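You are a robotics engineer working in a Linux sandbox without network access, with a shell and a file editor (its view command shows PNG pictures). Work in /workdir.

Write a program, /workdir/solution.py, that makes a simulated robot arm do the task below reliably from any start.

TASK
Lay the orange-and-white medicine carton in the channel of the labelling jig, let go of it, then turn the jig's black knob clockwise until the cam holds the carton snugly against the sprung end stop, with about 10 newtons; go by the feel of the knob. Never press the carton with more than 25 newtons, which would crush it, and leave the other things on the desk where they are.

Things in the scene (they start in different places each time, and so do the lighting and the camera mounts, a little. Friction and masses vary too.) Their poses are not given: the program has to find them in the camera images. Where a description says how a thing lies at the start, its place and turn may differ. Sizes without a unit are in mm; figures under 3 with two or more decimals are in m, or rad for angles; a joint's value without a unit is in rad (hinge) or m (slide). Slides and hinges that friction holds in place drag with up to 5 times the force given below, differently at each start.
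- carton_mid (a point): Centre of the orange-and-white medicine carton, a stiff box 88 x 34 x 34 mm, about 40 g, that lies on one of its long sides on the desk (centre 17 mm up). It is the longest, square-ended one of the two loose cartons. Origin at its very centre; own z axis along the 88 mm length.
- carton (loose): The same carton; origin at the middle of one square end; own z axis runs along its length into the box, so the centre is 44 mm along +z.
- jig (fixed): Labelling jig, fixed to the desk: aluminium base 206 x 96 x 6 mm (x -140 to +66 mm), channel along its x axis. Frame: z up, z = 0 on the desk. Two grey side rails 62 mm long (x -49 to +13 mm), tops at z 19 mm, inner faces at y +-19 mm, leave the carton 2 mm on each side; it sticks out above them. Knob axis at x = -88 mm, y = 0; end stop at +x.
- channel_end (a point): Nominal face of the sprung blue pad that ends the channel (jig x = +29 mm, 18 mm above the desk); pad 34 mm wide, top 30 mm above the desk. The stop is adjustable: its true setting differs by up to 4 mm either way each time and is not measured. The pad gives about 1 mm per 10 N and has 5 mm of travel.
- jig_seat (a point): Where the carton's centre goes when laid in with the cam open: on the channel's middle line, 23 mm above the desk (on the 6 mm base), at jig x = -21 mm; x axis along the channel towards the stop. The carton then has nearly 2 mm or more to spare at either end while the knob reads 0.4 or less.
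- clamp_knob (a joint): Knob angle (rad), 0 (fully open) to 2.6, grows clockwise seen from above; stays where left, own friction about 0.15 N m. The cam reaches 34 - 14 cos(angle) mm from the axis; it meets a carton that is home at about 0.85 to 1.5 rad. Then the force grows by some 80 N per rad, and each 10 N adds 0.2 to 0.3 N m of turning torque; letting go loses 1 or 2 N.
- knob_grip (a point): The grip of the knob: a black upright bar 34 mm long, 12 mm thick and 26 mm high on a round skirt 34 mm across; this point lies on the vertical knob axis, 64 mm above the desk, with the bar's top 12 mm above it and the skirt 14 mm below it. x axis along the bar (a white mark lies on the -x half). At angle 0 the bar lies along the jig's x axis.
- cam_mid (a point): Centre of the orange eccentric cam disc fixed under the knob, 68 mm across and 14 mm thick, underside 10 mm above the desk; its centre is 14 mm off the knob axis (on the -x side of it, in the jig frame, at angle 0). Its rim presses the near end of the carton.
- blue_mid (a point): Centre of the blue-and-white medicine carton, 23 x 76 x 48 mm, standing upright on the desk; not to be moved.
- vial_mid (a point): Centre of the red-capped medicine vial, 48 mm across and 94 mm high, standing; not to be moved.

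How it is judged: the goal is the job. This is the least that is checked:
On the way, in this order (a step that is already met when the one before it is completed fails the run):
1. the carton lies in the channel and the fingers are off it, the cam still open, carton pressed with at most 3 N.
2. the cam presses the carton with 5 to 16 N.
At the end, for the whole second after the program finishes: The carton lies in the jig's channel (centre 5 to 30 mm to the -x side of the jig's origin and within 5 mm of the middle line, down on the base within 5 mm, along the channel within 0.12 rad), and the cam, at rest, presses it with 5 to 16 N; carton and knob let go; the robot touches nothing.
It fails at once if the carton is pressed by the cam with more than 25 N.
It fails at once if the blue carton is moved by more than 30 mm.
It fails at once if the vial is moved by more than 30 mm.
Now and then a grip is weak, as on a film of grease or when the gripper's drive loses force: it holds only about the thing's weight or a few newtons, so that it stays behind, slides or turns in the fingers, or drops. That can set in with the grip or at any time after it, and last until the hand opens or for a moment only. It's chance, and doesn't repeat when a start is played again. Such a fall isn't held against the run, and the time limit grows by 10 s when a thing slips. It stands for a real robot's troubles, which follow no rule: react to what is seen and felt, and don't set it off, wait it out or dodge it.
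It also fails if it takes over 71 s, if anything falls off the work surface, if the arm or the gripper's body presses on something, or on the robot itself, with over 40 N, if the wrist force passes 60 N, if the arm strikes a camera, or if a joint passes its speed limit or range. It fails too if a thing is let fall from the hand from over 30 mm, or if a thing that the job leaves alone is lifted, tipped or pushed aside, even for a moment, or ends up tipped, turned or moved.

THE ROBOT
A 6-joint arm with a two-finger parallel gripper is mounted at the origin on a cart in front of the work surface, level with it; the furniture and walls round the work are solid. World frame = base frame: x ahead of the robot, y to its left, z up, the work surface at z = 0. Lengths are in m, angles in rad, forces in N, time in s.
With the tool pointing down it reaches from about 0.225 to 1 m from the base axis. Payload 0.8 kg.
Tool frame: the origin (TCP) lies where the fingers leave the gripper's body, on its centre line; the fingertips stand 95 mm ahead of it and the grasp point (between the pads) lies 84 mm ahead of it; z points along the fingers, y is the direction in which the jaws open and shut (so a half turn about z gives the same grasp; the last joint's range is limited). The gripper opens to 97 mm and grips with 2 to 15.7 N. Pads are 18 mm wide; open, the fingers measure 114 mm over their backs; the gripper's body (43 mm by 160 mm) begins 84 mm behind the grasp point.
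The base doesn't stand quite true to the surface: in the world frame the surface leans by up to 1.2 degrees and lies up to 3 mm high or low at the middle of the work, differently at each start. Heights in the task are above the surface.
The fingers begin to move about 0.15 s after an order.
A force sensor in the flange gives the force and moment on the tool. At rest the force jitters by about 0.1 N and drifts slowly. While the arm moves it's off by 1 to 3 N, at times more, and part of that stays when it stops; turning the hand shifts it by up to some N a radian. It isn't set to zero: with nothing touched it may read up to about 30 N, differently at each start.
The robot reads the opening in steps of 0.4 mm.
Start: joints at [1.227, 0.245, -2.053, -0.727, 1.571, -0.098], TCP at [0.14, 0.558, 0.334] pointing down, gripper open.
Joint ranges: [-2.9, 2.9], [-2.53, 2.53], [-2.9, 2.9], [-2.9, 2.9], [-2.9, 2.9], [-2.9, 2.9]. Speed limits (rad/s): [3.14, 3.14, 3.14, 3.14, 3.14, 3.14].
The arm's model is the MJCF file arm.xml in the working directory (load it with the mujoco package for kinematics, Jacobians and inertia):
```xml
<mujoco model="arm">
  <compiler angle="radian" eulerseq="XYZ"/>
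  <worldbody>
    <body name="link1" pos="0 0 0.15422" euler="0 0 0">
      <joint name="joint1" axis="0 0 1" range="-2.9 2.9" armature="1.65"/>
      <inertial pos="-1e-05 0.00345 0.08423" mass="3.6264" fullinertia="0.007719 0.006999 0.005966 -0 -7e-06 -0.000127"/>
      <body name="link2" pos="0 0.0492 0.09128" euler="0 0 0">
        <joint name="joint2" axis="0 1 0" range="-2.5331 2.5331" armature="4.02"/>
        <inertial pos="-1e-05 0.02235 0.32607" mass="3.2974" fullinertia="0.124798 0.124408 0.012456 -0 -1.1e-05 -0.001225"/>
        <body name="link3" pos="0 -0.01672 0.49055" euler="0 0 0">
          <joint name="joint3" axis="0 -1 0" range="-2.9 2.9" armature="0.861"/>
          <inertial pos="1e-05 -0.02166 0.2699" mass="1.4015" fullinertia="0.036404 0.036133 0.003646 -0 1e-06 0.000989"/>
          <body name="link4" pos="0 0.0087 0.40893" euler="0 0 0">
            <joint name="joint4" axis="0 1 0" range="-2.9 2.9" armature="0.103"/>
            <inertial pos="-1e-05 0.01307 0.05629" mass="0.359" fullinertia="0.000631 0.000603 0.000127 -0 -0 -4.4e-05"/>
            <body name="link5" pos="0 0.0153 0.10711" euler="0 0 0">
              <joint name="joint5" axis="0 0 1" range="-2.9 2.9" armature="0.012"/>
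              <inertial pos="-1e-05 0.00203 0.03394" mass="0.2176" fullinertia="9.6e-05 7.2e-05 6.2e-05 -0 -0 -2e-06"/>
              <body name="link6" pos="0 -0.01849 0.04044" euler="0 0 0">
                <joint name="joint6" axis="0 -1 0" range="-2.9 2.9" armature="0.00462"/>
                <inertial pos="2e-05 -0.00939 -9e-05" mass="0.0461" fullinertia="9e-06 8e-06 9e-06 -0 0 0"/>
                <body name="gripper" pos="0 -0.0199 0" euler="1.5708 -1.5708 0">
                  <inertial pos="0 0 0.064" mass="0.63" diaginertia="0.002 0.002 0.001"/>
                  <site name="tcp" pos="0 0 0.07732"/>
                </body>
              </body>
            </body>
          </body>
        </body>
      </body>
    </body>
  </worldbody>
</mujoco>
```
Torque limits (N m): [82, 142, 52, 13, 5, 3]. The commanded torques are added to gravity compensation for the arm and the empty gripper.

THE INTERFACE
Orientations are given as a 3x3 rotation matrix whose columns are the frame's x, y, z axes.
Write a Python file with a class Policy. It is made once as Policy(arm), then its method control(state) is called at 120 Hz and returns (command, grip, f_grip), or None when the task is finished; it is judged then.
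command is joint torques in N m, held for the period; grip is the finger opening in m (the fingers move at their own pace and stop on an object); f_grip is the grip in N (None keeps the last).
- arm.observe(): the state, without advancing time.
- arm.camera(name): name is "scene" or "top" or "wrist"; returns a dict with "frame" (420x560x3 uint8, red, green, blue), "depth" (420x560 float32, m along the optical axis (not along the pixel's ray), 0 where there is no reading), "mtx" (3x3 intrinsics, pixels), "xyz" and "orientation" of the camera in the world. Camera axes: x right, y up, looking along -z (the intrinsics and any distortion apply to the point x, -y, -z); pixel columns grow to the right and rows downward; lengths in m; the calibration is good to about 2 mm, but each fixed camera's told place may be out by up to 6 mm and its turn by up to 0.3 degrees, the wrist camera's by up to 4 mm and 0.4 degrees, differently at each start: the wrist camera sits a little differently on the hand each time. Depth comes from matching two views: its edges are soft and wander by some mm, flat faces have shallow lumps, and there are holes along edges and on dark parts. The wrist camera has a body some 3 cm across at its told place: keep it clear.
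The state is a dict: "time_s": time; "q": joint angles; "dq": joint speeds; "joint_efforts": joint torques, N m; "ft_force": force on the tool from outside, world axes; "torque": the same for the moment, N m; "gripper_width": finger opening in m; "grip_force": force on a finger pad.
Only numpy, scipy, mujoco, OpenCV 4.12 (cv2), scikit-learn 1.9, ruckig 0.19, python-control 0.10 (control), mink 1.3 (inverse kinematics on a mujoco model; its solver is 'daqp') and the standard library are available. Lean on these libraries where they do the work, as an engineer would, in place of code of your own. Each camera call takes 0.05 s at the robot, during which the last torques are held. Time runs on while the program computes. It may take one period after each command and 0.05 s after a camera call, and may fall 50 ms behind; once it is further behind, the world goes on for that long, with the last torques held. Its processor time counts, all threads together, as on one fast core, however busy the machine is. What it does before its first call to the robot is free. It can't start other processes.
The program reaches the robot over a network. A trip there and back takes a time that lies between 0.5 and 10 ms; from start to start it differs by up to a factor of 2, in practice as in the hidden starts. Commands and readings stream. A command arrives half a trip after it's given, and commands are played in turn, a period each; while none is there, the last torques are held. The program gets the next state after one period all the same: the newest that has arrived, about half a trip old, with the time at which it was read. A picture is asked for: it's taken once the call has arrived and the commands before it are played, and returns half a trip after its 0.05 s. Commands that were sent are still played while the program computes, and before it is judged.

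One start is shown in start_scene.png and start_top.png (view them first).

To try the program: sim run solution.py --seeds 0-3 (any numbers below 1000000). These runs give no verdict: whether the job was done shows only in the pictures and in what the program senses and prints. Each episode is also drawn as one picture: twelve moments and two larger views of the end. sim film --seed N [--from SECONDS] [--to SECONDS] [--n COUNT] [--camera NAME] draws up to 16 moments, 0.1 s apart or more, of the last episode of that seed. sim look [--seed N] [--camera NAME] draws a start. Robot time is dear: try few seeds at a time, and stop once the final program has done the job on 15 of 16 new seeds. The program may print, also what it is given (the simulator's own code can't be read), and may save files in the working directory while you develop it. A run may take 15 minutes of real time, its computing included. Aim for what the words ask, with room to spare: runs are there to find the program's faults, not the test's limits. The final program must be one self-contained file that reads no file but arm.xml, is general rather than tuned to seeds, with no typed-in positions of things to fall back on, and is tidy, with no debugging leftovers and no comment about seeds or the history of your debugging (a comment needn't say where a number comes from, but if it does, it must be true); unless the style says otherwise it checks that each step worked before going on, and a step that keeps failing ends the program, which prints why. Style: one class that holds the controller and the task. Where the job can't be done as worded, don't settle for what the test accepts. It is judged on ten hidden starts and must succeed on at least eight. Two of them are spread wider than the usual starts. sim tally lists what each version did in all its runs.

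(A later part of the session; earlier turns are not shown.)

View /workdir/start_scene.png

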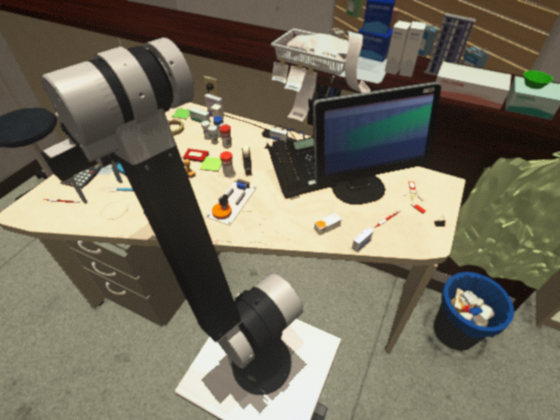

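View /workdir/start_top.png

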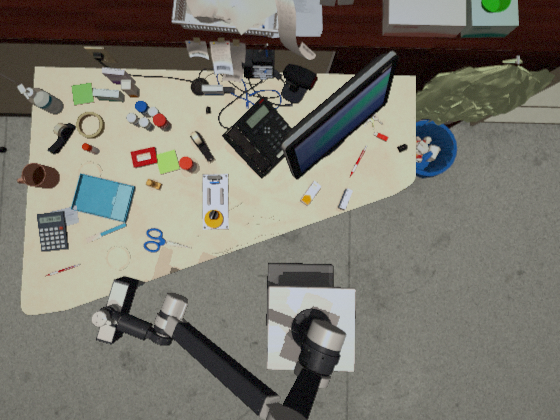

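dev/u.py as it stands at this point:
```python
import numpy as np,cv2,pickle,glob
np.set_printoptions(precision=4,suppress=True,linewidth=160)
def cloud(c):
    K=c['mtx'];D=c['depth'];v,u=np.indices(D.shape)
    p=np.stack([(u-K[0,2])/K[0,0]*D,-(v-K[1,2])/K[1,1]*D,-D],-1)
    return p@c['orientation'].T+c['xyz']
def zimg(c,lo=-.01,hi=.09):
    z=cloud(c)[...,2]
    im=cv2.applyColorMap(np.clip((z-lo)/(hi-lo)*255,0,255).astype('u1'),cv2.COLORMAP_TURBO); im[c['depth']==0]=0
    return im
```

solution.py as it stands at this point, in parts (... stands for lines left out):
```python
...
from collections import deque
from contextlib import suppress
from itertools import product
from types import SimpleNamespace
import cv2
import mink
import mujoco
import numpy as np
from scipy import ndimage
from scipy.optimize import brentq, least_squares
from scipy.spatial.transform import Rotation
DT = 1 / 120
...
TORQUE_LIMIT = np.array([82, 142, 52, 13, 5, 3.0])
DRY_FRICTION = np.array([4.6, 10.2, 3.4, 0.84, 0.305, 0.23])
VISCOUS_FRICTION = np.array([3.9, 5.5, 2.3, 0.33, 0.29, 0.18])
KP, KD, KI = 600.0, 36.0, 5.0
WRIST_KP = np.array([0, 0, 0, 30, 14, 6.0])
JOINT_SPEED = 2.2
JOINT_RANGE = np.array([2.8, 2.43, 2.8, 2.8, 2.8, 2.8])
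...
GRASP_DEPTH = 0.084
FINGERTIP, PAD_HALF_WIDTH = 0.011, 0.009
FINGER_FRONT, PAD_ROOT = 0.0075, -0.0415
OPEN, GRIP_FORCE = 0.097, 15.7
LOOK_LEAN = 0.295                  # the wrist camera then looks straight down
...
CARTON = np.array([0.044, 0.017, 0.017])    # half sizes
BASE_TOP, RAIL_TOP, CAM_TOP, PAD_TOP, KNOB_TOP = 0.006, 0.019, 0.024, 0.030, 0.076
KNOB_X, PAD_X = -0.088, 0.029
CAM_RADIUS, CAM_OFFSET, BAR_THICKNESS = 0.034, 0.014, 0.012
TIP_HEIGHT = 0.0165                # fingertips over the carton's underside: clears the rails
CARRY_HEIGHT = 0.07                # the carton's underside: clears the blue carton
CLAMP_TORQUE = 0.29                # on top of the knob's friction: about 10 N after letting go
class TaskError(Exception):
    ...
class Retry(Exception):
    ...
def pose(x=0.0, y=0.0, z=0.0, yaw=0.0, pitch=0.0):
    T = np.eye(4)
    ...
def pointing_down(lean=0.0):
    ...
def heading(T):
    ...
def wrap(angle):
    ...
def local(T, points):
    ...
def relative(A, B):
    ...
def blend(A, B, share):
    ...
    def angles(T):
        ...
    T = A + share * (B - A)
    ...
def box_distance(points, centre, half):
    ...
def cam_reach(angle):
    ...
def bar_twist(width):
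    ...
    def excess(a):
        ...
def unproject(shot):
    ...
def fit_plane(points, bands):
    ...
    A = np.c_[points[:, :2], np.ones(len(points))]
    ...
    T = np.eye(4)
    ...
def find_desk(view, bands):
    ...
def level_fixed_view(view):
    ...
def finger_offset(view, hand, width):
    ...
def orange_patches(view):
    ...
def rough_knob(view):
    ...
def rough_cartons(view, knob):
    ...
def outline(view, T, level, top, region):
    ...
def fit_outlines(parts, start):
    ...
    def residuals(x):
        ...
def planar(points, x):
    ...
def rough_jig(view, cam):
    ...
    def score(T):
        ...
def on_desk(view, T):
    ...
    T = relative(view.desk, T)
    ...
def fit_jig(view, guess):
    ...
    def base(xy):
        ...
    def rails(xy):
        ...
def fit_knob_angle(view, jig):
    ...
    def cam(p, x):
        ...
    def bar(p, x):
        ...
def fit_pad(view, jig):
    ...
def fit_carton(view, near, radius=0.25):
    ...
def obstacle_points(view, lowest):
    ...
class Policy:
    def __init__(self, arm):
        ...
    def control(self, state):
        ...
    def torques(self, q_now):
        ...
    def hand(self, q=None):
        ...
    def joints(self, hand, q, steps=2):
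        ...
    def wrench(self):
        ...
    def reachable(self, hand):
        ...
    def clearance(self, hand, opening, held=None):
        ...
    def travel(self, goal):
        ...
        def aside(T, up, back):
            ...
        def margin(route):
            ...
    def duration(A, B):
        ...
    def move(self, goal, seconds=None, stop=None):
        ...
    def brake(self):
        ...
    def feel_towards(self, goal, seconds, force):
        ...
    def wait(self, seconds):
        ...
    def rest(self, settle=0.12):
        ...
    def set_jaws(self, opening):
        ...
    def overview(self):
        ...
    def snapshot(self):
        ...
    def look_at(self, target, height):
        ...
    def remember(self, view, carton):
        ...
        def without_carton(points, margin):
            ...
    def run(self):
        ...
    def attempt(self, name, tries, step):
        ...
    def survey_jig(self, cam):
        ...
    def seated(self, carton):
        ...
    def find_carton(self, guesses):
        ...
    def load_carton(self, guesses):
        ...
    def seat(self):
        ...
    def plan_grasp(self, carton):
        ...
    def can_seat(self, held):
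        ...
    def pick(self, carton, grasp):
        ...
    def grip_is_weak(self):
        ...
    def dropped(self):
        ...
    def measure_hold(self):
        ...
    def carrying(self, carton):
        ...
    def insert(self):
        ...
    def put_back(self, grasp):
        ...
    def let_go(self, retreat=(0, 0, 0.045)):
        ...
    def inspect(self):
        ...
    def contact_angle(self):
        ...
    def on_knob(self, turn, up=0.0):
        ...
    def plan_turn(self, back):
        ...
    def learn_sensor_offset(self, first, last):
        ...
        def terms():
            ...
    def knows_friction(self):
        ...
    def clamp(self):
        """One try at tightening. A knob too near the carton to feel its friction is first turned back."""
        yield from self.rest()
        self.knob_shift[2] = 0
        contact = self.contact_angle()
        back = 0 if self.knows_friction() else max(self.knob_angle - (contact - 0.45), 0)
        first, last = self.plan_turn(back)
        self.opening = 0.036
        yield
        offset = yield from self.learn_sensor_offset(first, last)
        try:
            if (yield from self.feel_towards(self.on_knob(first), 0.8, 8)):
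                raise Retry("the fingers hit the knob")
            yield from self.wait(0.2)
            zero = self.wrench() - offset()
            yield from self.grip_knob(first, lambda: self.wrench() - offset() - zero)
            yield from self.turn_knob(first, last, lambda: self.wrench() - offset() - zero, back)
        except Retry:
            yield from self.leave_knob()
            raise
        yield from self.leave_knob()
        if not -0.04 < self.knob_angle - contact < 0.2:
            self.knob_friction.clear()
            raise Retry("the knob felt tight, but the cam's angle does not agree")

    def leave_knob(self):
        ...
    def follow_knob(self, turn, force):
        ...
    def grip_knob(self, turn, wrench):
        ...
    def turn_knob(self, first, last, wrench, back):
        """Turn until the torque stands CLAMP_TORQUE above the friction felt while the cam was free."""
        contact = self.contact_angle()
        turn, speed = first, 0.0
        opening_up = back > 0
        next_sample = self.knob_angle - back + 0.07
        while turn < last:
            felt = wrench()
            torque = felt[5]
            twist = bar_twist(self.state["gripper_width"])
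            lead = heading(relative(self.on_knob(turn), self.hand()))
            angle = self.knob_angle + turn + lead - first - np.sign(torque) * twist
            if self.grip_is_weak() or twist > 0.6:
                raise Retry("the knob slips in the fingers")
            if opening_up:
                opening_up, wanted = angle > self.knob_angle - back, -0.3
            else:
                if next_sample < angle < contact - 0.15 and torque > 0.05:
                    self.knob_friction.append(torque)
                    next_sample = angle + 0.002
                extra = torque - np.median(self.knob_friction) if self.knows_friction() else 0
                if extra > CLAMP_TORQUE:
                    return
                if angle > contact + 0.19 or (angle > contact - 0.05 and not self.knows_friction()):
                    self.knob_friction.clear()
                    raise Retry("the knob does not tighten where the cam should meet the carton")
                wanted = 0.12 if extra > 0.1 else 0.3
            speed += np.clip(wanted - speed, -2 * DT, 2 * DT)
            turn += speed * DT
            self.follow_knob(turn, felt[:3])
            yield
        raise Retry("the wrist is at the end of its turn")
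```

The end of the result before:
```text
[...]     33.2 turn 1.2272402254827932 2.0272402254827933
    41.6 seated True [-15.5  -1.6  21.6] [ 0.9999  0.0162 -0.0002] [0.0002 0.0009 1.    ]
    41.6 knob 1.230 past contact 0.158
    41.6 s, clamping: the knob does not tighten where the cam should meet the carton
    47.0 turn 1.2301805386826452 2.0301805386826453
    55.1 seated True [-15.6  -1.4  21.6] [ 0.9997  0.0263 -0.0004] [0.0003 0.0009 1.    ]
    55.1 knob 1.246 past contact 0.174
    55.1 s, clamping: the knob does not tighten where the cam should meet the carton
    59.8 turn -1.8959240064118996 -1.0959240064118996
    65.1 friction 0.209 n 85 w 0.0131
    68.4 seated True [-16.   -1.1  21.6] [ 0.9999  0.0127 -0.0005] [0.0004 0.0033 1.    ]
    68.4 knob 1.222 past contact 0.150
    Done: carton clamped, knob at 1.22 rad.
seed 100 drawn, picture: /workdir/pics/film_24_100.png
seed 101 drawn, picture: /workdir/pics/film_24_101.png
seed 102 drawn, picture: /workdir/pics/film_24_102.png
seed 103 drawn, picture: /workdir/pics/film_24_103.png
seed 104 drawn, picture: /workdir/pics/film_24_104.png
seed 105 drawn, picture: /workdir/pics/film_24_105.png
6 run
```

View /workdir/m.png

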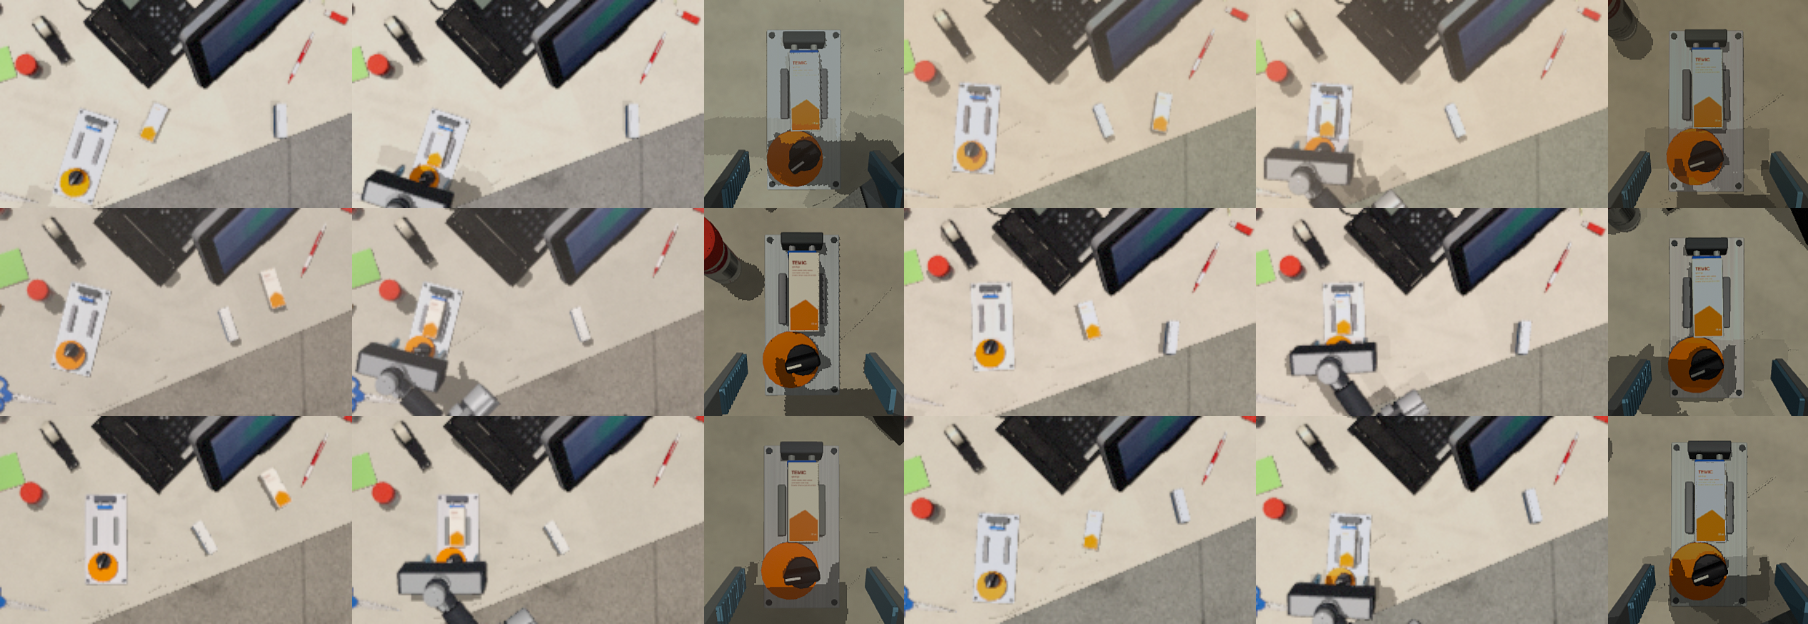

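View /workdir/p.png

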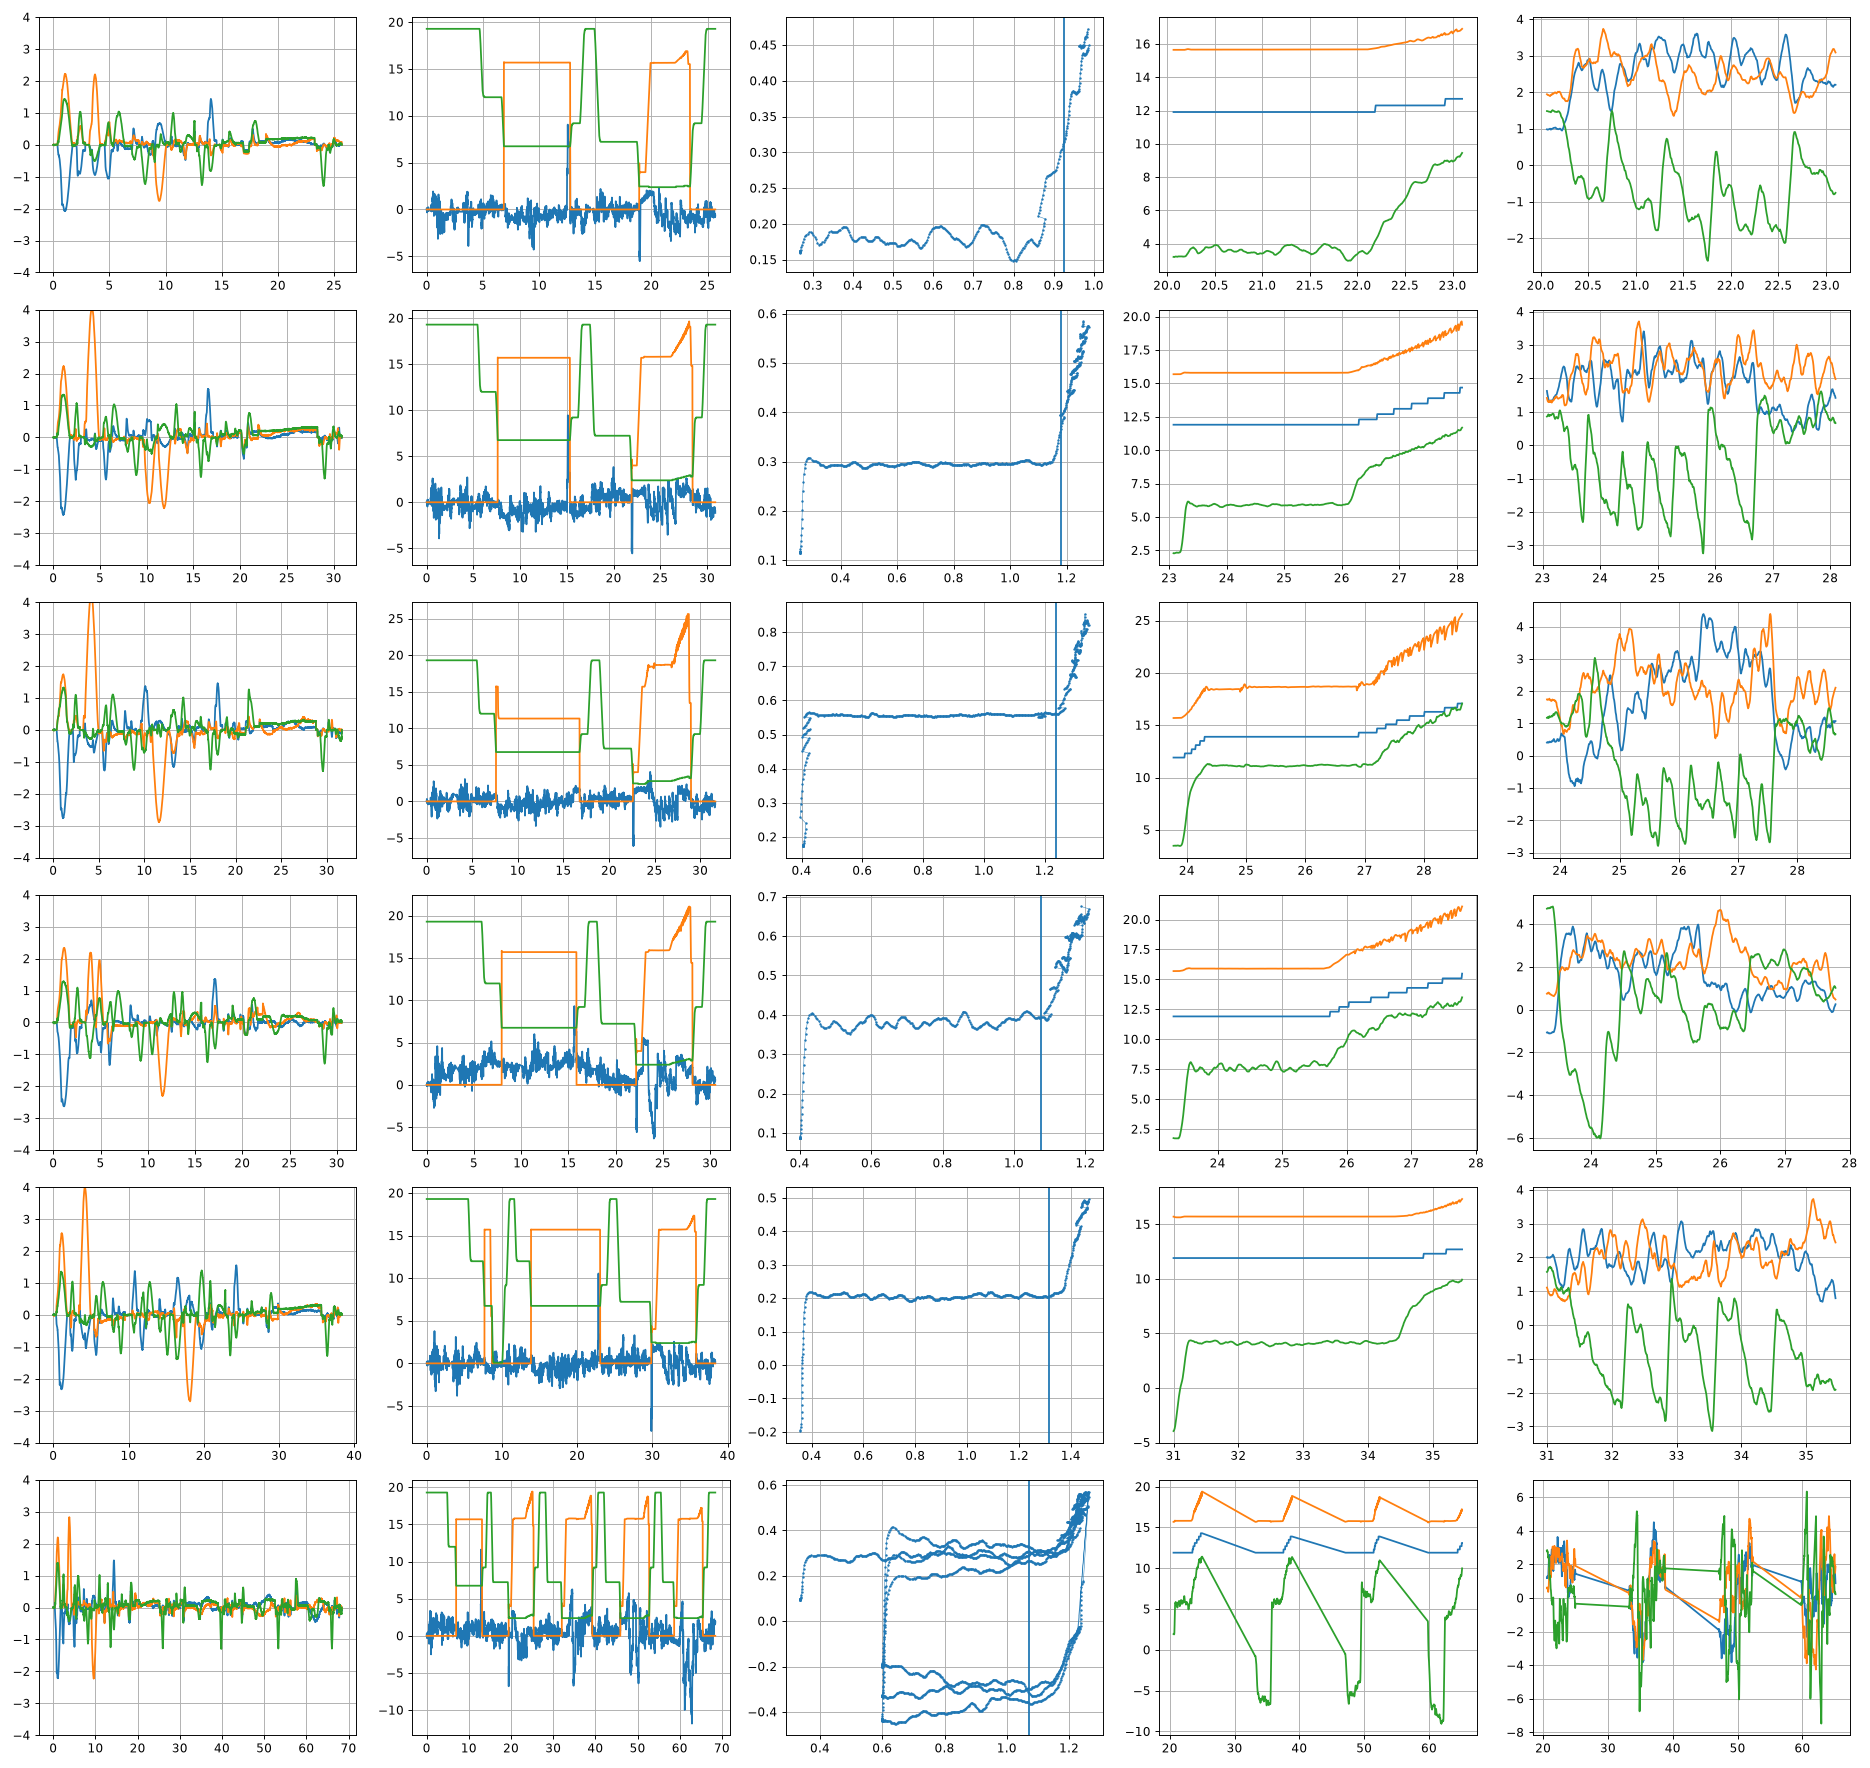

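```bash
cd /workdir; cat > dev/t6.py <<'E'
import sys;sys.path.insert(0,'.')
from u import *
from solution import *
def pad2(view,jig):
    jig=on_desk(view,jig)
    p, eye = local(jig, view.points), local(jig, view.eye)
    top = eye + (p - eye) * ((eye[2] - PAD_TOP) / (eye[2] - p[..., 2]))[..., None]
    near = (np.abs(top[..., 1]) < 0.012) & (np.abs(top[..., 0] - PAD_X) < 0.014)
    rgb=view.rgb[near].astype(float);b=(rgb[:,2]-rgb[:,0])/(rgb[:,2]+rgb[:,0]+10)
    k=b>.35
    return np.percentile(top[near][k,0],97),k.sum(),np.median(b[k]),np.percentile(b[~k],90)
for f in sorted(glob.glob('dev/old/r*.pkl')+glob.glob('dev/r*.pkl')):
    d=pickle.load(open(f,'rb'));k=d['k']
    if not len(k):continue
    n=np.flatnonzero(np.diff(k[:,0])>1);k=k[:n[0]] if len(n) else k
    ang=k[:,10]+k[:,1]-np.array([bar_twist(w) for w in k[:,2]]);fr=np.median(k[40:140,9]) if len(k)>140 else 9
    i=np.flatnonzero(k[:,9]>fr+.08)
    if not len(i):continue
    knee=ang[i[0]]-.03
    c=d['pics'][4];v=unproject(c);e=finger_offset(v,c['H'],c['w']);s=c['H'][:3,:3]@e;v.points-=s;v.eye-=s;v.desk=find_desk(v,(.012,.006,.003,.002,.0015))
    felt=cam_reach(knee)+.088;r=pad2(v,d['jig'])
    print('felt %.1f depth %+.2f colour %+.2f'%(felt*1e3,1e3*(d['pad']-felt),1e3*(r[0]-felt)),np.array(r[1:]))
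E
python dev/t6.py
```

```text
felt 30.9 depth +1.07 colour +5.49 [485.       0.7701   0.0435]
felt 29.9 depth +0.48 colour +4.46 [465.       0.7222   0.0526]
felt 27.0 depth +0.51 colour +4.34 [193.       0.4675   0.1789]
felt 31.6 depth +0.15 colour +3.86 [442.       0.7315   0.0605]
felt 29.9 depth +0.51 colour +4.49 [465.       0.7222   0.0526]
felt 20.3 depth +6.10 colour +9.97 [415.       0.7273   0.028 ]
felt 20.4 depth +9.61 colour +13.49 [480.       0.7619   0.0826]
felt 30.9 depth +0.33 colour +3.95 [234.       0.4681   0.1579]
felt 29.2 depth +0.03 colour +3.95 [448.       0.6744   0.0719]
felt 30.0 depth +0.18 colour +4.25 [484.       0.7209   0.0588]
felt 24.8 depth +0.83 colour +4.75 [216.       0.4682   0.1485]
felt 28.3 depth +0.35 colour +3.84 [200.       0.4824   0.1707]
felt 29.5 depth -0.04 colour +3.83 [478.       0.7161   0.0355]
felt 27.5 depth -0.16 colour +3.76 [444.       0.7255   0.0658]
felt 31.1 depth -0.63 colour +3.89 [221.       0.5      0.2571]
felt 28.2 depth -0.88 colour +2.98 [490.       0.6735   0.0556]
```

```bash
cd /workdir; python - <<'E'
s=open('solution.py').read()
def rep(a,b):
    global s
    assert s.count(a)==1,(s.count(a),a)
    s=s.replace(a,b)
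rep("""                if extra > CLAMP_TORQUE:
                    return
                if angle > contact + 0.19 or (angle > contact - 0.05 and not self.knows_friction()):
""","""                if extra < 0.08:
                    snug = angle
                if extra > CLAMP_TORQUE or (extra > 0.7 * CLAMP_TORQUE and angle > snug + 0.135):
                    return
                if angle > min(snug + 0.18, contact + (0.32 if self.knows_friction() else -0.05)):
""")
rep("turn, speed = first, 0.0","turn, speed = first, 0.0\n        snug = self.knob_angle                 # the last angle at which the cam pressed next to nothing")
rep("if not -0.04 < self.knob_angle - contact < 0.2:","if not -0.07 < self.knob_angle - contact < 0.27:")
rep("""        offset = yield from self.learn_sensor_offset(first, last)
""","""        offset = yield from self.learn_sensor_offset(first - back, last)
        if back:
            yield from self.move(self.on_knob(first, 0.035))
""")
open('solution.py','w').write(s)
E
sed -n '/^class Policy/,$p' solution.py
```

```text
class Policy:
    def __init__(self, arm):
        self.arm = arm
        self.model = mujoco.MjModel.from_xml_path("arm.xml")
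        self.model.opt.gravity[:] = 0          # the robot compensates gravity itself
        self.data = mujoco.MjData(self.model)
        self.kinematics = mink.Configuration(self.model)
        self.reach = mink.FrameTask("tcp", "site", position_cost=1.0, orientation_cost=1.0)
        self.task = self.run()

        self.state = None
        self.q_goal = None
        self.dq_goal = np.zeros(6)
        self.integral = np.zeros(6)
        self.resting = False
        self.opening, self.grip = OPEN, GRIP_FORCE
        self.wrenches = deque(maxlen=10)

        self.camera_mount = None               # the wrist camera's told place on the hand
        self.camera_errors = []
        self.obstacles = np.empty((0, 3))
        self.furniture = np.empty((0, 3))
        self.held = None                       # the carton's pose in the hand
        self.jig = None
        self.pad_x = None
        self.knob_angle = None
        self.knob_friction = []
        self.knob_shift = np.zeros(3)          # where the knob is felt to be, less where it is seen

    # ------------------------------------------------------------ servo

    def control(self, state):
        self.state = state
        self.wrenches.append(np.r_[state["ft_force"], state["torque"]])
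        if self.q_goal is None:
            self.q_goal = np.array(state["q"])
        previous = self.q_goal
        try:
            next(self.task)
        except StopIteration:
            return None
        except TaskError as error:
            print(f"Giving up: {error}")
            return None
        return self.torques(previous), self.opening, self.grip

    def torques(self, q_now):
        """Computed torque with friction feedforward. At rest the joints' friction holds the arm."""
        if self.resting:
            self.integral[:] = self.dq_goal[:] = 0
            return np.zeros(6)
        dq = (self.q_goal - q_now) / DT
        ddq = np.clip((dq - self.dq_goal) / DT, -10, 10)
        self.dq_goal = dq
        self.data.qpos[:], self.data.qvel[:] = self.state["q"], dq
        mujoco.mj_forward(self.model, self.data)
        inertia = np.zeros((6, 6))
        mujoco.mj_fullM(self.model, self.data, inertia)

        error = q_now - self.state["q"]
        spring = KP * inertia @ error + WRIST_KP * error
        limit = np.r_[0.5 * DRY_FRICTION[:5], 1.5]
        self.integral = np.clip(self.integral + KI * DT * spring, -limit, limit)
        friction = VISCOUS_FRICTION * dq + 0.9 * DRY_FRICTION * np.clip((dq + 10 * error) / 0.005, -1, 1)
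        torque = inertia @ (ddq + KD * (dq - self.state["dq"])) + self.data.qfrc_bias
        return np.clip(torque + spring + self.integral + friction, -TORQUE_LIMIT, TORQUE_LIMIT)

    def hand(self, q=None):
        self.kinematics.update(self.state["q"] if q is None else q)
        return self.kinematics.get_transform_frame_to_world("tcp", "site").as_matrix() @ pose(z=GRASP_DEPTH)

    def joints(self, hand, q, steps=2):
        self.kinematics.update(q)
        self.reach.set_target(mink.SE3.from_matrix(hand @ pose(z=-GRASP_DEPTH)))
        for _ in range(steps):
            step = mink.solve_ik(self.kinematics, [self.reach], 1.0, "daqp", damping=1e-6)
            self.kinematics.integrate_inplace(step, 1.0)
        return self.kinematics.q

    def wrench(self):
        return np.mean(self.wrenches, axis=0)

    # ------------------------------------------------------------ planning

    def reachable(self, hand):
        q = self.q_goal
        start = self.hand(q)
        for share in np.linspace(0.2, 1, 5):
            q = self.joints(blend(start, hand, share), q, steps=3)
        return (np.all(np.abs(q) < JOINT_RANGE) and np.abs(self.hand(q) - hand).max() < 1e-3
                and self.kinematics.data.body("link4").xpos[2] > 0.06)

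    def clearance(self, hand, opening, held=None):
        """Least distance, up to 4 cm, from the obstacles to the hand, wrist, camera and carton held."""
        wrist = (hand @ [0, 0, -0.2, 1])[:3]
        link = np.cross(hand[:3, 2], [wrist[1], -wrist[0], 0])     # from the wrist back to joint 4
        link /= np.linalg.norm(link)
        p = self.obstacles[self.obstacles[:, 2] < 0.13] - wrist
        distances = [np.linalg.norm(p - np.outer(np.clip(p @ link, 0, 0.15), link), axis=1) - 0.04]

        p = local(hand, self.obstacles)
        p = p[(np.abs(p[:, 0]) < 0.14) & (np.abs(p[:, 1]) < 0.12)]
        mirrored = np.c_[p[:, 0], np.abs(p[:, 1]), p[:, 2]]
        distances += [
            box_distance(mirrored, (0, opening / 2 + 0.005, -0.0365), (0.009, 0.005, 0.0475)),   # fingers
            box_distance(mirrored, (0, opening / 2 + 0.015, -0.084), (0.019, 0.015, 0.009)),     # their slides
            box_distance(p, (0, 0, -0.1225), (0.0215, 0.08, 0.0385)),                            # body
            box_distance(p, (0, 0, -0.2), (0.03, 0.03, 0.04)),                                   # wrist
            box_distance(p, self.camera_mount, (0.018, 0.022, 0.018))]
        if held is not None:
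            distances.append(box_distance(local(held, p), 0, CARTON))
        return min(d.min(initial=0.04) for d in distances)

    def travel(self, goal):
        """Move to `goal`, by way of raised and drawn-back poses if the straight way is not clear."""
        yield from self.rest()
        start = self.hand()
        opening = max(self.opening, self.state["gripper_width"])
        ends = [self.clearance(T, opening, self.held) for T in (start, goal)]

        def aside(T, up, back):
            shift = -back * T[:2, 3] / np.linalg.norm(T[:2, 3])
            return pose(*shift, max(start[2, 3], goal[2, 3]) + up - T[2, 3]) @ T

        def margin(route):
            """Least clearance to spare on the route; close to its ends, less is asked for."""
            worst = np.inf
            for A, B in zip([start] + route, route):
                for share in np.linspace(0, 1, 2 + int(self.duration(A, B) * 8)):
                    T = blend(A, B, share)
                    away = [np.linalg.norm(T[:3, 3] - E[:3, 3]) for E in (start, goal)]
                    wanted = min(0.02, *(c - 0.002 + 0.1 * a for c, a in zip(ends, away)))
                    worst = min(worst, self.clearance(T, opening, self.held) - wanted)
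                    if worst < -0.008:
                        return worst
            return worst

        routes = [[goal]] + [[aside(blend(start, goal, 0.5), up, back), goal]
                             for up, back in ((0, 0.04), (0.04, 0.04), (0.04, 0.08))]
        routes += [[aside(start, up, back), aside(goal, up, back), goal]
                   for up, back in ((0, 0.03), (0.04, 0), (0.04, 0.04), (0.04, 0.09), (0.1, 0), (0.1, 0.09))]
        tried = []
        for route in routes:
            tried.append((margin(route), route))
            if tried[-1][0] >= 0:
                break
        spare, route = max(tried, key=lambda t: t[0])
        if spare < -0.008:
            raise Retry("no clear way for the hand")
        for waypoint in route:
            if self.held is None:
                yield from self.move(waypoint)
            elif (yield from self.move(waypoint, 1.3 * self.duration(self.hand(), waypoint), self.dropped)):
                raise Retry("the carton fell from the fingers")

    # ------------------------------------------------------------ motion

    @staticmethod
    def duration(A, B):
        turn = Rotation.from_matrix(relative(blend(A, B, 0.5), A)[:3, :3]).magnitude() * 2
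        distance = np.linalg.norm(B[:3, 3] - A[:3, 3])
        return max(0.35, 2.6 * np.sqrt(distance), turn / 1.15, np.sqrt(turn))

    def move(self, goal, seconds=None, stop=None):
        """Straight minimum-jerk move; returns True if `stop` cut it short."""
        self.resting = False
        start = self.hand(self.q_goal)
        path = [self.q_goal]
        for share in np.linspace(0.2, 1, 5):
            path.append(self.joints(blend(start, goal, share), path[-1], steps=3))
        quickest = 1.875 * 5 * np.abs(np.diff(path, axis=0)).max() / JOINT_SPEED
        steps = int(max(seconds or self.duration(start, goal), quickest) / DT)
        for t in np.arange(1, steps + 1) / steps:
            if stop and stop():
                yield from self.brake()
                return True
            self.q_goal = self.joints(blend(start, goal, t ** 3 * (10 - 15 * t + 6 * t * t)), self.q_goal)
            yield
        return False

    def brake(self):
        speed = self.dq_goal
        steps = int(np.abs(speed).max() / 6 / DT)
        for left in range(steps, 0, -1):
            self.q_goal = self.q_goal + speed * DT * left / (steps + 1)
            yield

    def feel_towards(self, goal, seconds, force):
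        """Move until the hand meets `force` against its way; returns True if it did."""
        way = goal[:3, 3] - self.hand()[:3, 3]
        way /= np.linalg.norm(way)
        zero = self.wrench()[:3]
        touched = yield from self.move(goal, seconds, lambda: (zero - self.wrench()[:3]) @ way > force)
        if touched:
            yield from self.rest(0)
        return touched

    def wait(self, seconds):
        for _ in range(int(seconds / DT)):
            yield

    def rest(self, settle=0.12):
        """Settle and take the torques off, so that the arm stays put while the program computes."""
        if not self.resting:
            yield from self.wait(settle)
            self.resting = True
            yield from self.wait(0.06)
            self.q_goal = np.array(self.state["q"])
            yield

    def set_jaws(self, opening):
        """Order the opening, wait until the fingers stand still and return their width."""
        self.opening = opening
        widths = deque(maxlen=12)
        for tick in range(int(2.5 / DT)):
            yield
            widths.append(self.state["gripper_width"])
            if abs(widths[-1] - opening) < 0.001 or (tick * DT > 0.35 and np.ptp(widths) < 0.0005):
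                break
        return widths[-1]

    # ------------------------------------------------------------ looking

    def overview(self):
        """Map the desk with the fixed cameras; returns the top view."""
        yield from self.rest()
        top, scene = (level_fixed_view(unproject(self.arm.camera(name))) for name in ("top", "scene"))
        self.camera_mount = local(self.hand(), self.arm.camera("wrist")["xyz"])
        points = np.vstack([obstacle_points(top, 0.036), obstacle_points(scene, 0.036)])
        self.obstacles = self.furniture = points[points[:, 0] > max(0.25, self.hand()[0, 3] + 0.14)]
        yield
        return top

    def snapshot(self):
        """Wrist view, corrected for the camera's place on the hand."""
        yield from self.rest()
        view = unproject(self.arm.camera("wrist"))
        hand, width = self.hand(), self.state["gripper_width"]
        if width > OPEN - 0.003:
            self.camera_errors.append(finger_offset(view, hand, width))
        shift = hand[:3, :3] @ np.median(self.camera_errors, axis=0)
        view.points -= shift
        view.eye -= shift
        view.desk = find_desk(view, (0.012, 0.006, 0.003, 0.002, 0.0015))
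        own = box_distance(local(hand, view.points), (0, 0, -0.045), (0.03, 0.1, 0.062)) < 0
        view.solid &= ~ndimage.binary_dilation(own, iterations=4)
        return view

    def look_at(self, target, height):
        """Take a view from `height` above the target, or from as close to there as is clear."""
        self.opening = OPEN
        yield from self.rest()
        outward = np.arctan2(target[1, 3], target[0, 3])
        yaw = outward + np.clip(wrap(heading(target) - outward), -1.4, 1.4)
        for back, up in sorted(product(np.arange(0, 0.15, 0.02), (0, 0.03, 0.06)), key=sum):
            eye = pose(target[0, 3] - back * np.cos(outward), target[1, 3] - back * np.sin(outward), height + up, yaw)
            hand = eye @ pointing_down(LOOK_LEAN) @ pose(*-self.camera_mount)
            if self.clearance(hand, OPEN) > 0.02 and self.reachable(hand):
                break
        else:
            raise Retry("no clear place to look from")
        yield from self.travel(hand)
        yield from self.set_jaws(OPEN)
        view = yield from self.snapshot()
        return view

    def remember(self, view, carton):
        """Plan from now on with the furniture and what this view shows, leaving out the carton."""
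        def without_carton(points, margin):
            return points[box_distance(local(carton, points), 0, CARTON) > margin]

        self.furniture = without_carton(self.furniture, 0.018)
        self.obstacles = np.vstack([self.furniture, without_carton(obstacle_points(view, 0.026), 0.007)])

    # ------------------------------------------------------------ the task

    def run(self):
        top = yield from self.overview()
        cam = rough_knob(top)
        yield from self.attempt("finding the jig", 3, lambda: self.survey_jig(cam))
        guesses = rough_cartons(top, cam)
        yield from self.attempt("laying the carton in", 4, lambda: self.load_carton(guesses))
        yield from self.attempt("clamping", 4, self.clamp)
        print(f"Done: carton clamped, knob at {self.knob_angle:.2f} rad.")

    def attempt(self, name, tries, step):
        for _ in range(tries):
            try:
                return (yield from step())
            except Retry as error:
                print(f"{self.state['time_s']:.1f} s, {name}: {error}")
        yield from self.rest()
        raise TaskError(f"{name} failed {tries} times")

    def survey_jig(self, cam):
        view = yield from self.look_at(pose(cam[0] + 0.03, cam[1]), 0.29)
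        guess = rough_jig(view, cam)
        view = yield from self.look_at(guess @ pose(-0.035), 0.25)
        self.jig = fit_jig(view, fit_jig(view, guess))
        self.pad_x = fit_pad(view, self.jig)
        self.knob_angle = fit_knob_angle(view, self.jig)
        beside = box_distance(local(self.jig, self.furniture), (-0.055, 0, 0), (0.085, 0.04, 0.095)) > 0
        self.obstacles = self.furniture = np.vstack([self.furniture[beside], obstacle_points(view, 0.04)])

    def seated(self, carton):
        if carton is None:
            return False
        T = relative(self.jig, carton)
        return (-0.028 < T[0, 3] < -0.008 and abs(T[1, 3]) < 0.0045 and abs(T[1, 0]) < 0.1
                and abs(T[2, 3] - BASE_TOP - CARTON[2]) < 0.003 and T[2, 2] > np.cos(0.08))

    def find_carton(self, guesses):
        for guess in guesses:
            view = yield from self.look_at(guess @ pose(-0.02), 0.28)
            carton = fit_carton(view, guess[:3, 3])
            if carton is not None:
                self.remember(view, carton)
                return carton
        raise Retry("the carton is not in sight")

    def load_carton(self, guesses):
        """One try at bringing the carton into the channel; keeps `guesses` at where it may be."""
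        carton = yield from self.find_carton(guesses)
        if self.seated(carton):
            yield from self.inspect()
            return
        guesses[:] = [carton, self.seat()]
        grasp = self.plan_grasp(carton)
        yield
        yield from self.travel(pose(*grasp.retreat) @ grasp.hand)
        try:
            yield from self.pick(carton, grasp)
            yield from self.insert()
        except Retry:
            if self.held is not None and not self.dropped():
                with suppress(Retry):
                    yield from self.put_back(grasp)
            hand = self.hand()
            if np.linalg.norm(hand[:3, 3] - grasp.hand[:3, 3]) < 0.03:
                yield from self.let_go(grasp.retreat)
            else:
                guesses.insert(0, pose(*hand[:2, 3]))
                yield from self.let_go()
            raise
        yield from self.let_go()
        guesses.reverse()
        yield from self.inspect()

    def seat(self):
        """The carton's pose in the channel, midway between the cam and the end stop."""
        return self.jig @ pose((cam_reach(self.knob_angle) + self.pad_x) / 2, 0, BASE_TOP + CARTON[2])

    def plan_grasp(self, carton):
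        """Grasp and way out with the most room; leaning back keeps the hand off tall things."""
        along = np.array([np.cos(heading(carton)), np.sin(heading(carton)), 0])
        openings = (0.06, 0.046) if carton[2, 2] > np.cos(0.2) else (0.048,)
        rise = max(CARRY_HEIGHT + CARTON[2] - carton[2, 3], 0.05)
        options = []
        for lean, shift, opening, back, flip in product((0.3, 0.45, 0.6, 0.72), (0, 0.01, 0.02, 0.028),
                                                        openings, (0, 0.04, 0.08), (0, np.pi)):
            cost = 0.012 * lean + 0.4 * shift + 0.2 * (0.06 - opening) + 0.03 * back + 0.003 * flip
            options.append((cost, lean, shift, opening, back, flip))
        best, best_score = None, -np.inf
        for cost, lean, shift, opening, back, flip in sorted(options):
            if 0.025 - cost < best_score:
                break
            height = TIP_HEIGHT - CARTON[2] + FINGERTIP * np.cos(lean) + PAD_HALF_WIDTH * np.sin(lean)
            grip = pose(-shift, 0, height) @ pointing_down(lean)
            hand, held = carton @ pose(yaw=flip) @ grip, np.linalg.inv(grip)
            retreat = np.array([0, 0, rise]) - back * along * np.cos(flip)
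            room = 0.025
            for share in (0, 1, 0.67, 0.33):
                room = min(room, self.clearance(pose(*share * retreat) @ hand, opening, held if share else None))
                if room < max(0.002, best_score + cost):
                    break
            else:
                if self.can_seat(held) and self.reachable(hand):
                    best, best_score = SimpleNamespace(hand=hand, opening=opening, retreat=retreat), room - cost
        if best is None:
            raise Retry("no room to grasp the carton")
        self.opening = best.opening
        return best

    def can_seat(self, held):
        """Whether the hand clears the rails and the knob when it seats a carton held like this."""
        hand = self.seat() @ np.linalg.inv(held)
        T = relative(self.jig, hand)
        tips = T[2, 3] + FINGERTIP * T[2, 2] - PAD_HALF_WIDTH * abs(T[2, 0])
        obstacles, self.obstacles = self.obstacles, self.furniture
        room = self.clearance(hand, 0.04)
        self.obstacles = obstacles
        return tips > RAIL_TOP - 0.002 and -0.1 < T[2, 0] < np.sin(0.8) and room > 0.003

    def pick(self, carton, grasp):
        yield from self.set_jaws(grasp.opening)
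        if (yield from self.feel_towards(grasp.hand, 1.2, 8)):
            raise Retry("the fingers hit something on the way down")
        yield from self.wait(0.1)
        width = yield from self.set_jaws(0)
        if abs(width - 2 * CARTON[1]) > 0.004:
            raise Retry(f"the jaws closed to {width * 1000:.0f} mm, not on the carton")
        self.held = relative(self.hand(), carton)
        yield from self.move(pose(*0.2 * grasp.retreat) @ grasp.hand, 0.5)
        held = yield from self.measure_hold()
        if held is None or np.linalg.norm((held - self.held)[[0, 2], 3]) > 0.006 or self.grip_is_weak():
            raise Retry("the carton is not held firmly")
        self.held = held
        yield from self.move(pose(*grasp.retreat) @ grasp.hand, 0.8)

    def grip_is_weak(self):
        return self.state["grip_force"] < 0.5 * GRIP_FORCE

    def dropped(self):
        return self.state["gripper_width"] < 2 * CARTON[1] - 0.006

    def measure_hold(self):
        """The carton's pose in the hand, or None. The jaws leave it free only in their own plane."""
        view = yield from self.snapshot()
        hand = self.hand()
        carton = fit_carton(view, hand[:3, 3], 0.08)
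        if carton is None or self.dropped():
            return None
        T = relative(hand, carton)
        along = T[:3, 0] * np.sign(T[0, 0])
        return pose(T[0, 3], 0, T[2, 3], pitch=-np.arctan2(along[2], along[0])) @ pointing_down()

    def carrying(self, carton):
        """Hand pose that puts the held carton at this pose."""
        return carton @ np.linalg.inv(self.held)

    def insert(self):
        """Carry the carton over the channel and feel it down; if it lands on a rail, try to either side."""
        seat = self.seat()
        yield from self.travel(self.carrying(seat @ pose(0.004, 0, CARRY_HEIGHT - BASE_TOP)))
        for side in (0, 0.002, -0.002):
            held = yield from self.measure_hold()
            if self.dropped():
                raise Retry("the carton fell from the fingers")
            if held is None or not self.can_seat(held):
                raise Retry("the carton has moved too far in the fingers")
            self.held = held
            above = self.carrying(seat @ pose(0, side, 0.028))
            yield from self.move(above)
            yield from self.wait(0.25)
            yield from self.feel_towards(self.carrying(seat @ pose(0, side, -0.003)), 1.7, 4)
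            if relative(seat, self.hand() @ self.held)[2, 3] < 0.006:
                return
            yield from self.move(above)
        raise Retry("the carton does not go into the channel")

    def put_back(self, grasp):
        """Lower the carton where it was picked up."""
        above, hand = pose(*grasp.retreat) @ grasp.hand, self.hand()
        if np.linalg.norm(hand[:3, 3] - grasp.hand[:3, 3]) > 0.03:
            yield from self.move(pose(z=max(above[2, 3] - hand[2, 3], 0) + 0.01) @ hand)
            yield from self.travel(above)
            yield from self.wait(0.15)
        yield from self.feel_towards(grasp.hand, 2 * self.duration(self.hand(), grasp.hand), 5)

    def let_go(self, retreat=(0, 0, 0.045)):
        """Open the jaws a little and draw the fingers away."""
        self.held = None
        yield from self.rest()
        yield from self.set_jaws(np.clip(self.state["gripper_width"] + 0.012, 0.046, OPEN))
        if self.hand()[2, 3] < 0.085:
            yield from self.move(pose(*retreat) @ self.hand())

    def inspect(self):
        """Look at the jig: check the carton's seat and read the knob's angle."""
        view = yield from self.look_at(self.jig @ pose(-0.05), 0.27)
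        carton = fit_carton(view, self.jig[:3, 3], 0.12)
        if not self.seated(carton):
            raise Retry("the carton does not lie in the channel")
        self.knob_angle = fit_knob_angle(view, self.jig)
        self.obstacles = self.furniture

    # ------------------------------------------------------------ the knob

    def contact_angle(self):
        """Knob angle at which the cam should meet the carton at the end stop."""
        return np.arccos((KNOB_X + CAM_RADIUS - self.pad_x + 2 * CARTON[0]) / CAM_OFFSET)

    def on_knob(self, turn, up=0.0):
        """Hand on the knob's bar, turned clockwise by `turn` from the jig's x axis."""
        return pose(*self.knob_shift) @ self.jig @ pose(KNOB_X, 0, 0.065 + up, -turn) @ pointing_down()

    def plan_turn(self, back):
        """Hand angles at the grip and at the far end of the turn, for the grip with the most room."""
        wanted = max(self.contact_angle() - self.knob_angle, 0) + 0.8
        outward = heading(self.jig) - np.arctan2(*self.on_knob(0)[1::-1, 3])
        away = np.linalg.norm(local(self.on_knob(0), self.furniture)[:, :2], axis=1) > 0.035
        self.obstacles = self.furniture[away]
        options = []
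        for first in self.knob_angle + np.array([0, -np.pi]):
            span = 0
            for step in np.linspace(-back, wanted, 11):
                hand = self.on_knob(first + step)
                if abs(first + step - outward) > 3 or self.clearance(hand, 0.04) < 0.008 or not self.reachable(hand):
                    break
                span = step
            options.append((span, first))
        self.obstacles = self.furniture
        span, first = max(options)
        if span < 0.4:
            raise Retry("no room to turn the knob")
        return first, first + span

    def learn_sensor_offset(self, first, last):
        """Turn the empty hand above the knob: the sensor's zero is a sinusoid of the heading."""
        def terms():
            yaw = heading(self.hand())
            return np.array([1, np.cos(yaw), np.sin(yaw)])

        yield from self.travel(self.on_knob(last, 0.035))
        samples = []
        for _ in self.move(self.on_knob(first, 0.035)):
            samples.append(np.r_[terms(), self.wrenches[-1]])
            yield
        samples = np.array(samples)
        fit = np.linalg.lstsq(samples[:, :3], samples[:, 3:], rcond=None)[0]
        return lambda: terms() @ fit

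    def knows_friction(self):
        return len(self.knob_friction) >= 40

    def clamp(self):
        """One try at tightening. A knob too near the carton to feel its friction is first turned back."""
        yield from self.rest()
        self.knob_shift[2] = 0
        contact = self.contact_angle()
        back = 0 if self.knows_friction() else max(self.knob_angle - (contact - 0.45), 0)
        first, last = self.plan_turn(back)
        self.opening = 0.036
        yield
        offset = yield from self.learn_sensor_offset(first - back, last)
        if back:
            yield from self.move(self.on_knob(first, 0.035))
        try:
            if (yield from self.feel_towards(self.on_knob(first), 0.8, 8)):
                raise Retry("the fingers hit the knob")
            yield from self.wait(0.2)
            zero = self.wrench() - offset()
            yield from self.grip_knob(first, lambda: self.wrench() - offset() - zero)
            yield from self.turn_knob(first, last, lambda: self.wrench() - offset() - zero, back)
        except Retry:
            yield from self.leave_knob()
            raise
        yield from self.leave_knob()
        if not -0.07 < self.knob_angle - contact < 0.27:
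            self.knob_friction.clear()
            raise Retry("the knob felt tight, but the cam's angle does not agree")

    def leave_knob(self):
        yield from self.let_go()
        yield from self.attempt("checking the jig", 2, self.inspect)

    def follow_knob(self, turn, force):
        """Steer the hand to this turn, giving way to forces so that it finds the knob's true axis."""
        self.resting = False
        self.knob_shift += DT * 0.0004 * (force - np.clip(force, -2, 2))
        self.q_goal = self.joints(self.on_knob(turn), self.q_goal)

    def grip_knob(self, turn, wrench):
        """Close lightly at first, while the hand centres itself on the bar."""
        self.opening = 0
        for t in np.arange(0, 1.5, DT):
            self.grip = float(np.interp(t, (0.9, 1.35), (4, GRIP_FORCE)))
            self.follow_knob(turn, wrench()[:3])
            yield
        width = self.state["gripper_width"]
        if abs(width - BAR_THICKNESS) > 0.005:
            raise Retry(f"the jaws closed to {width * 1000:.0f} mm, not on the knob")

    def turn_knob(self, first, last, wrench, back):
        """Turn until the torque stands CLAMP_TORQUE above the friction felt while the cam was free."""
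        contact = self.contact_angle()
        turn, speed = first, 0.0
        snug = self.knob_angle                 # the last angle at which the cam pressed next to nothing
        opening_up = back > 0
        next_sample = self.knob_angle - back + 0.07
        while turn < last:
            felt = wrench()
            torque = felt[5]
            twist = bar_twist(self.state["gripper_width"])
            lead = heading(relative(self.on_knob(turn), self.hand()))
            angle = self.knob_angle + turn + lead - first - np.sign(torque) * twist
            if self.grip_is_weak() or twist > 0.6:
                raise Retry("the knob slips in the fingers")
            if opening_up:
                opening_up, wanted = angle > self.knob_angle - back, -0.3
            else:
                if next_sample < angle < contact - 0.15 and torque > 0.05:
                    self.knob_friction.append(torque)
                    next_sample = angle + 0.002
                extra = torque - np.median(self.knob_friction) if self.knows_friction() else 0
                if extra < 0.08:
                    snug = angle
                if extra > CLAMP_TORQUE or (extra > 0.7 * CLAMP_TORQUE and angle > snug + 0.135):
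                    return
                if angle > min(snug + 0.18, contact + (0.32 if self.knows_friction() else -0.05)):
                    self.knob_friction.clear()
                    raise Retry("the knob does not tighten where the cam should meet the carton")
                wanted = 0.12 if extra > 0.1 else 0.3
            speed += np.clip(wanted - speed, -2 * DT, 2 * DT)
            turn += speed * DT
            self.follow_knob(turn, felt[:3])
            yield
        raise Retry("the wrist is at the end of its turn")
```

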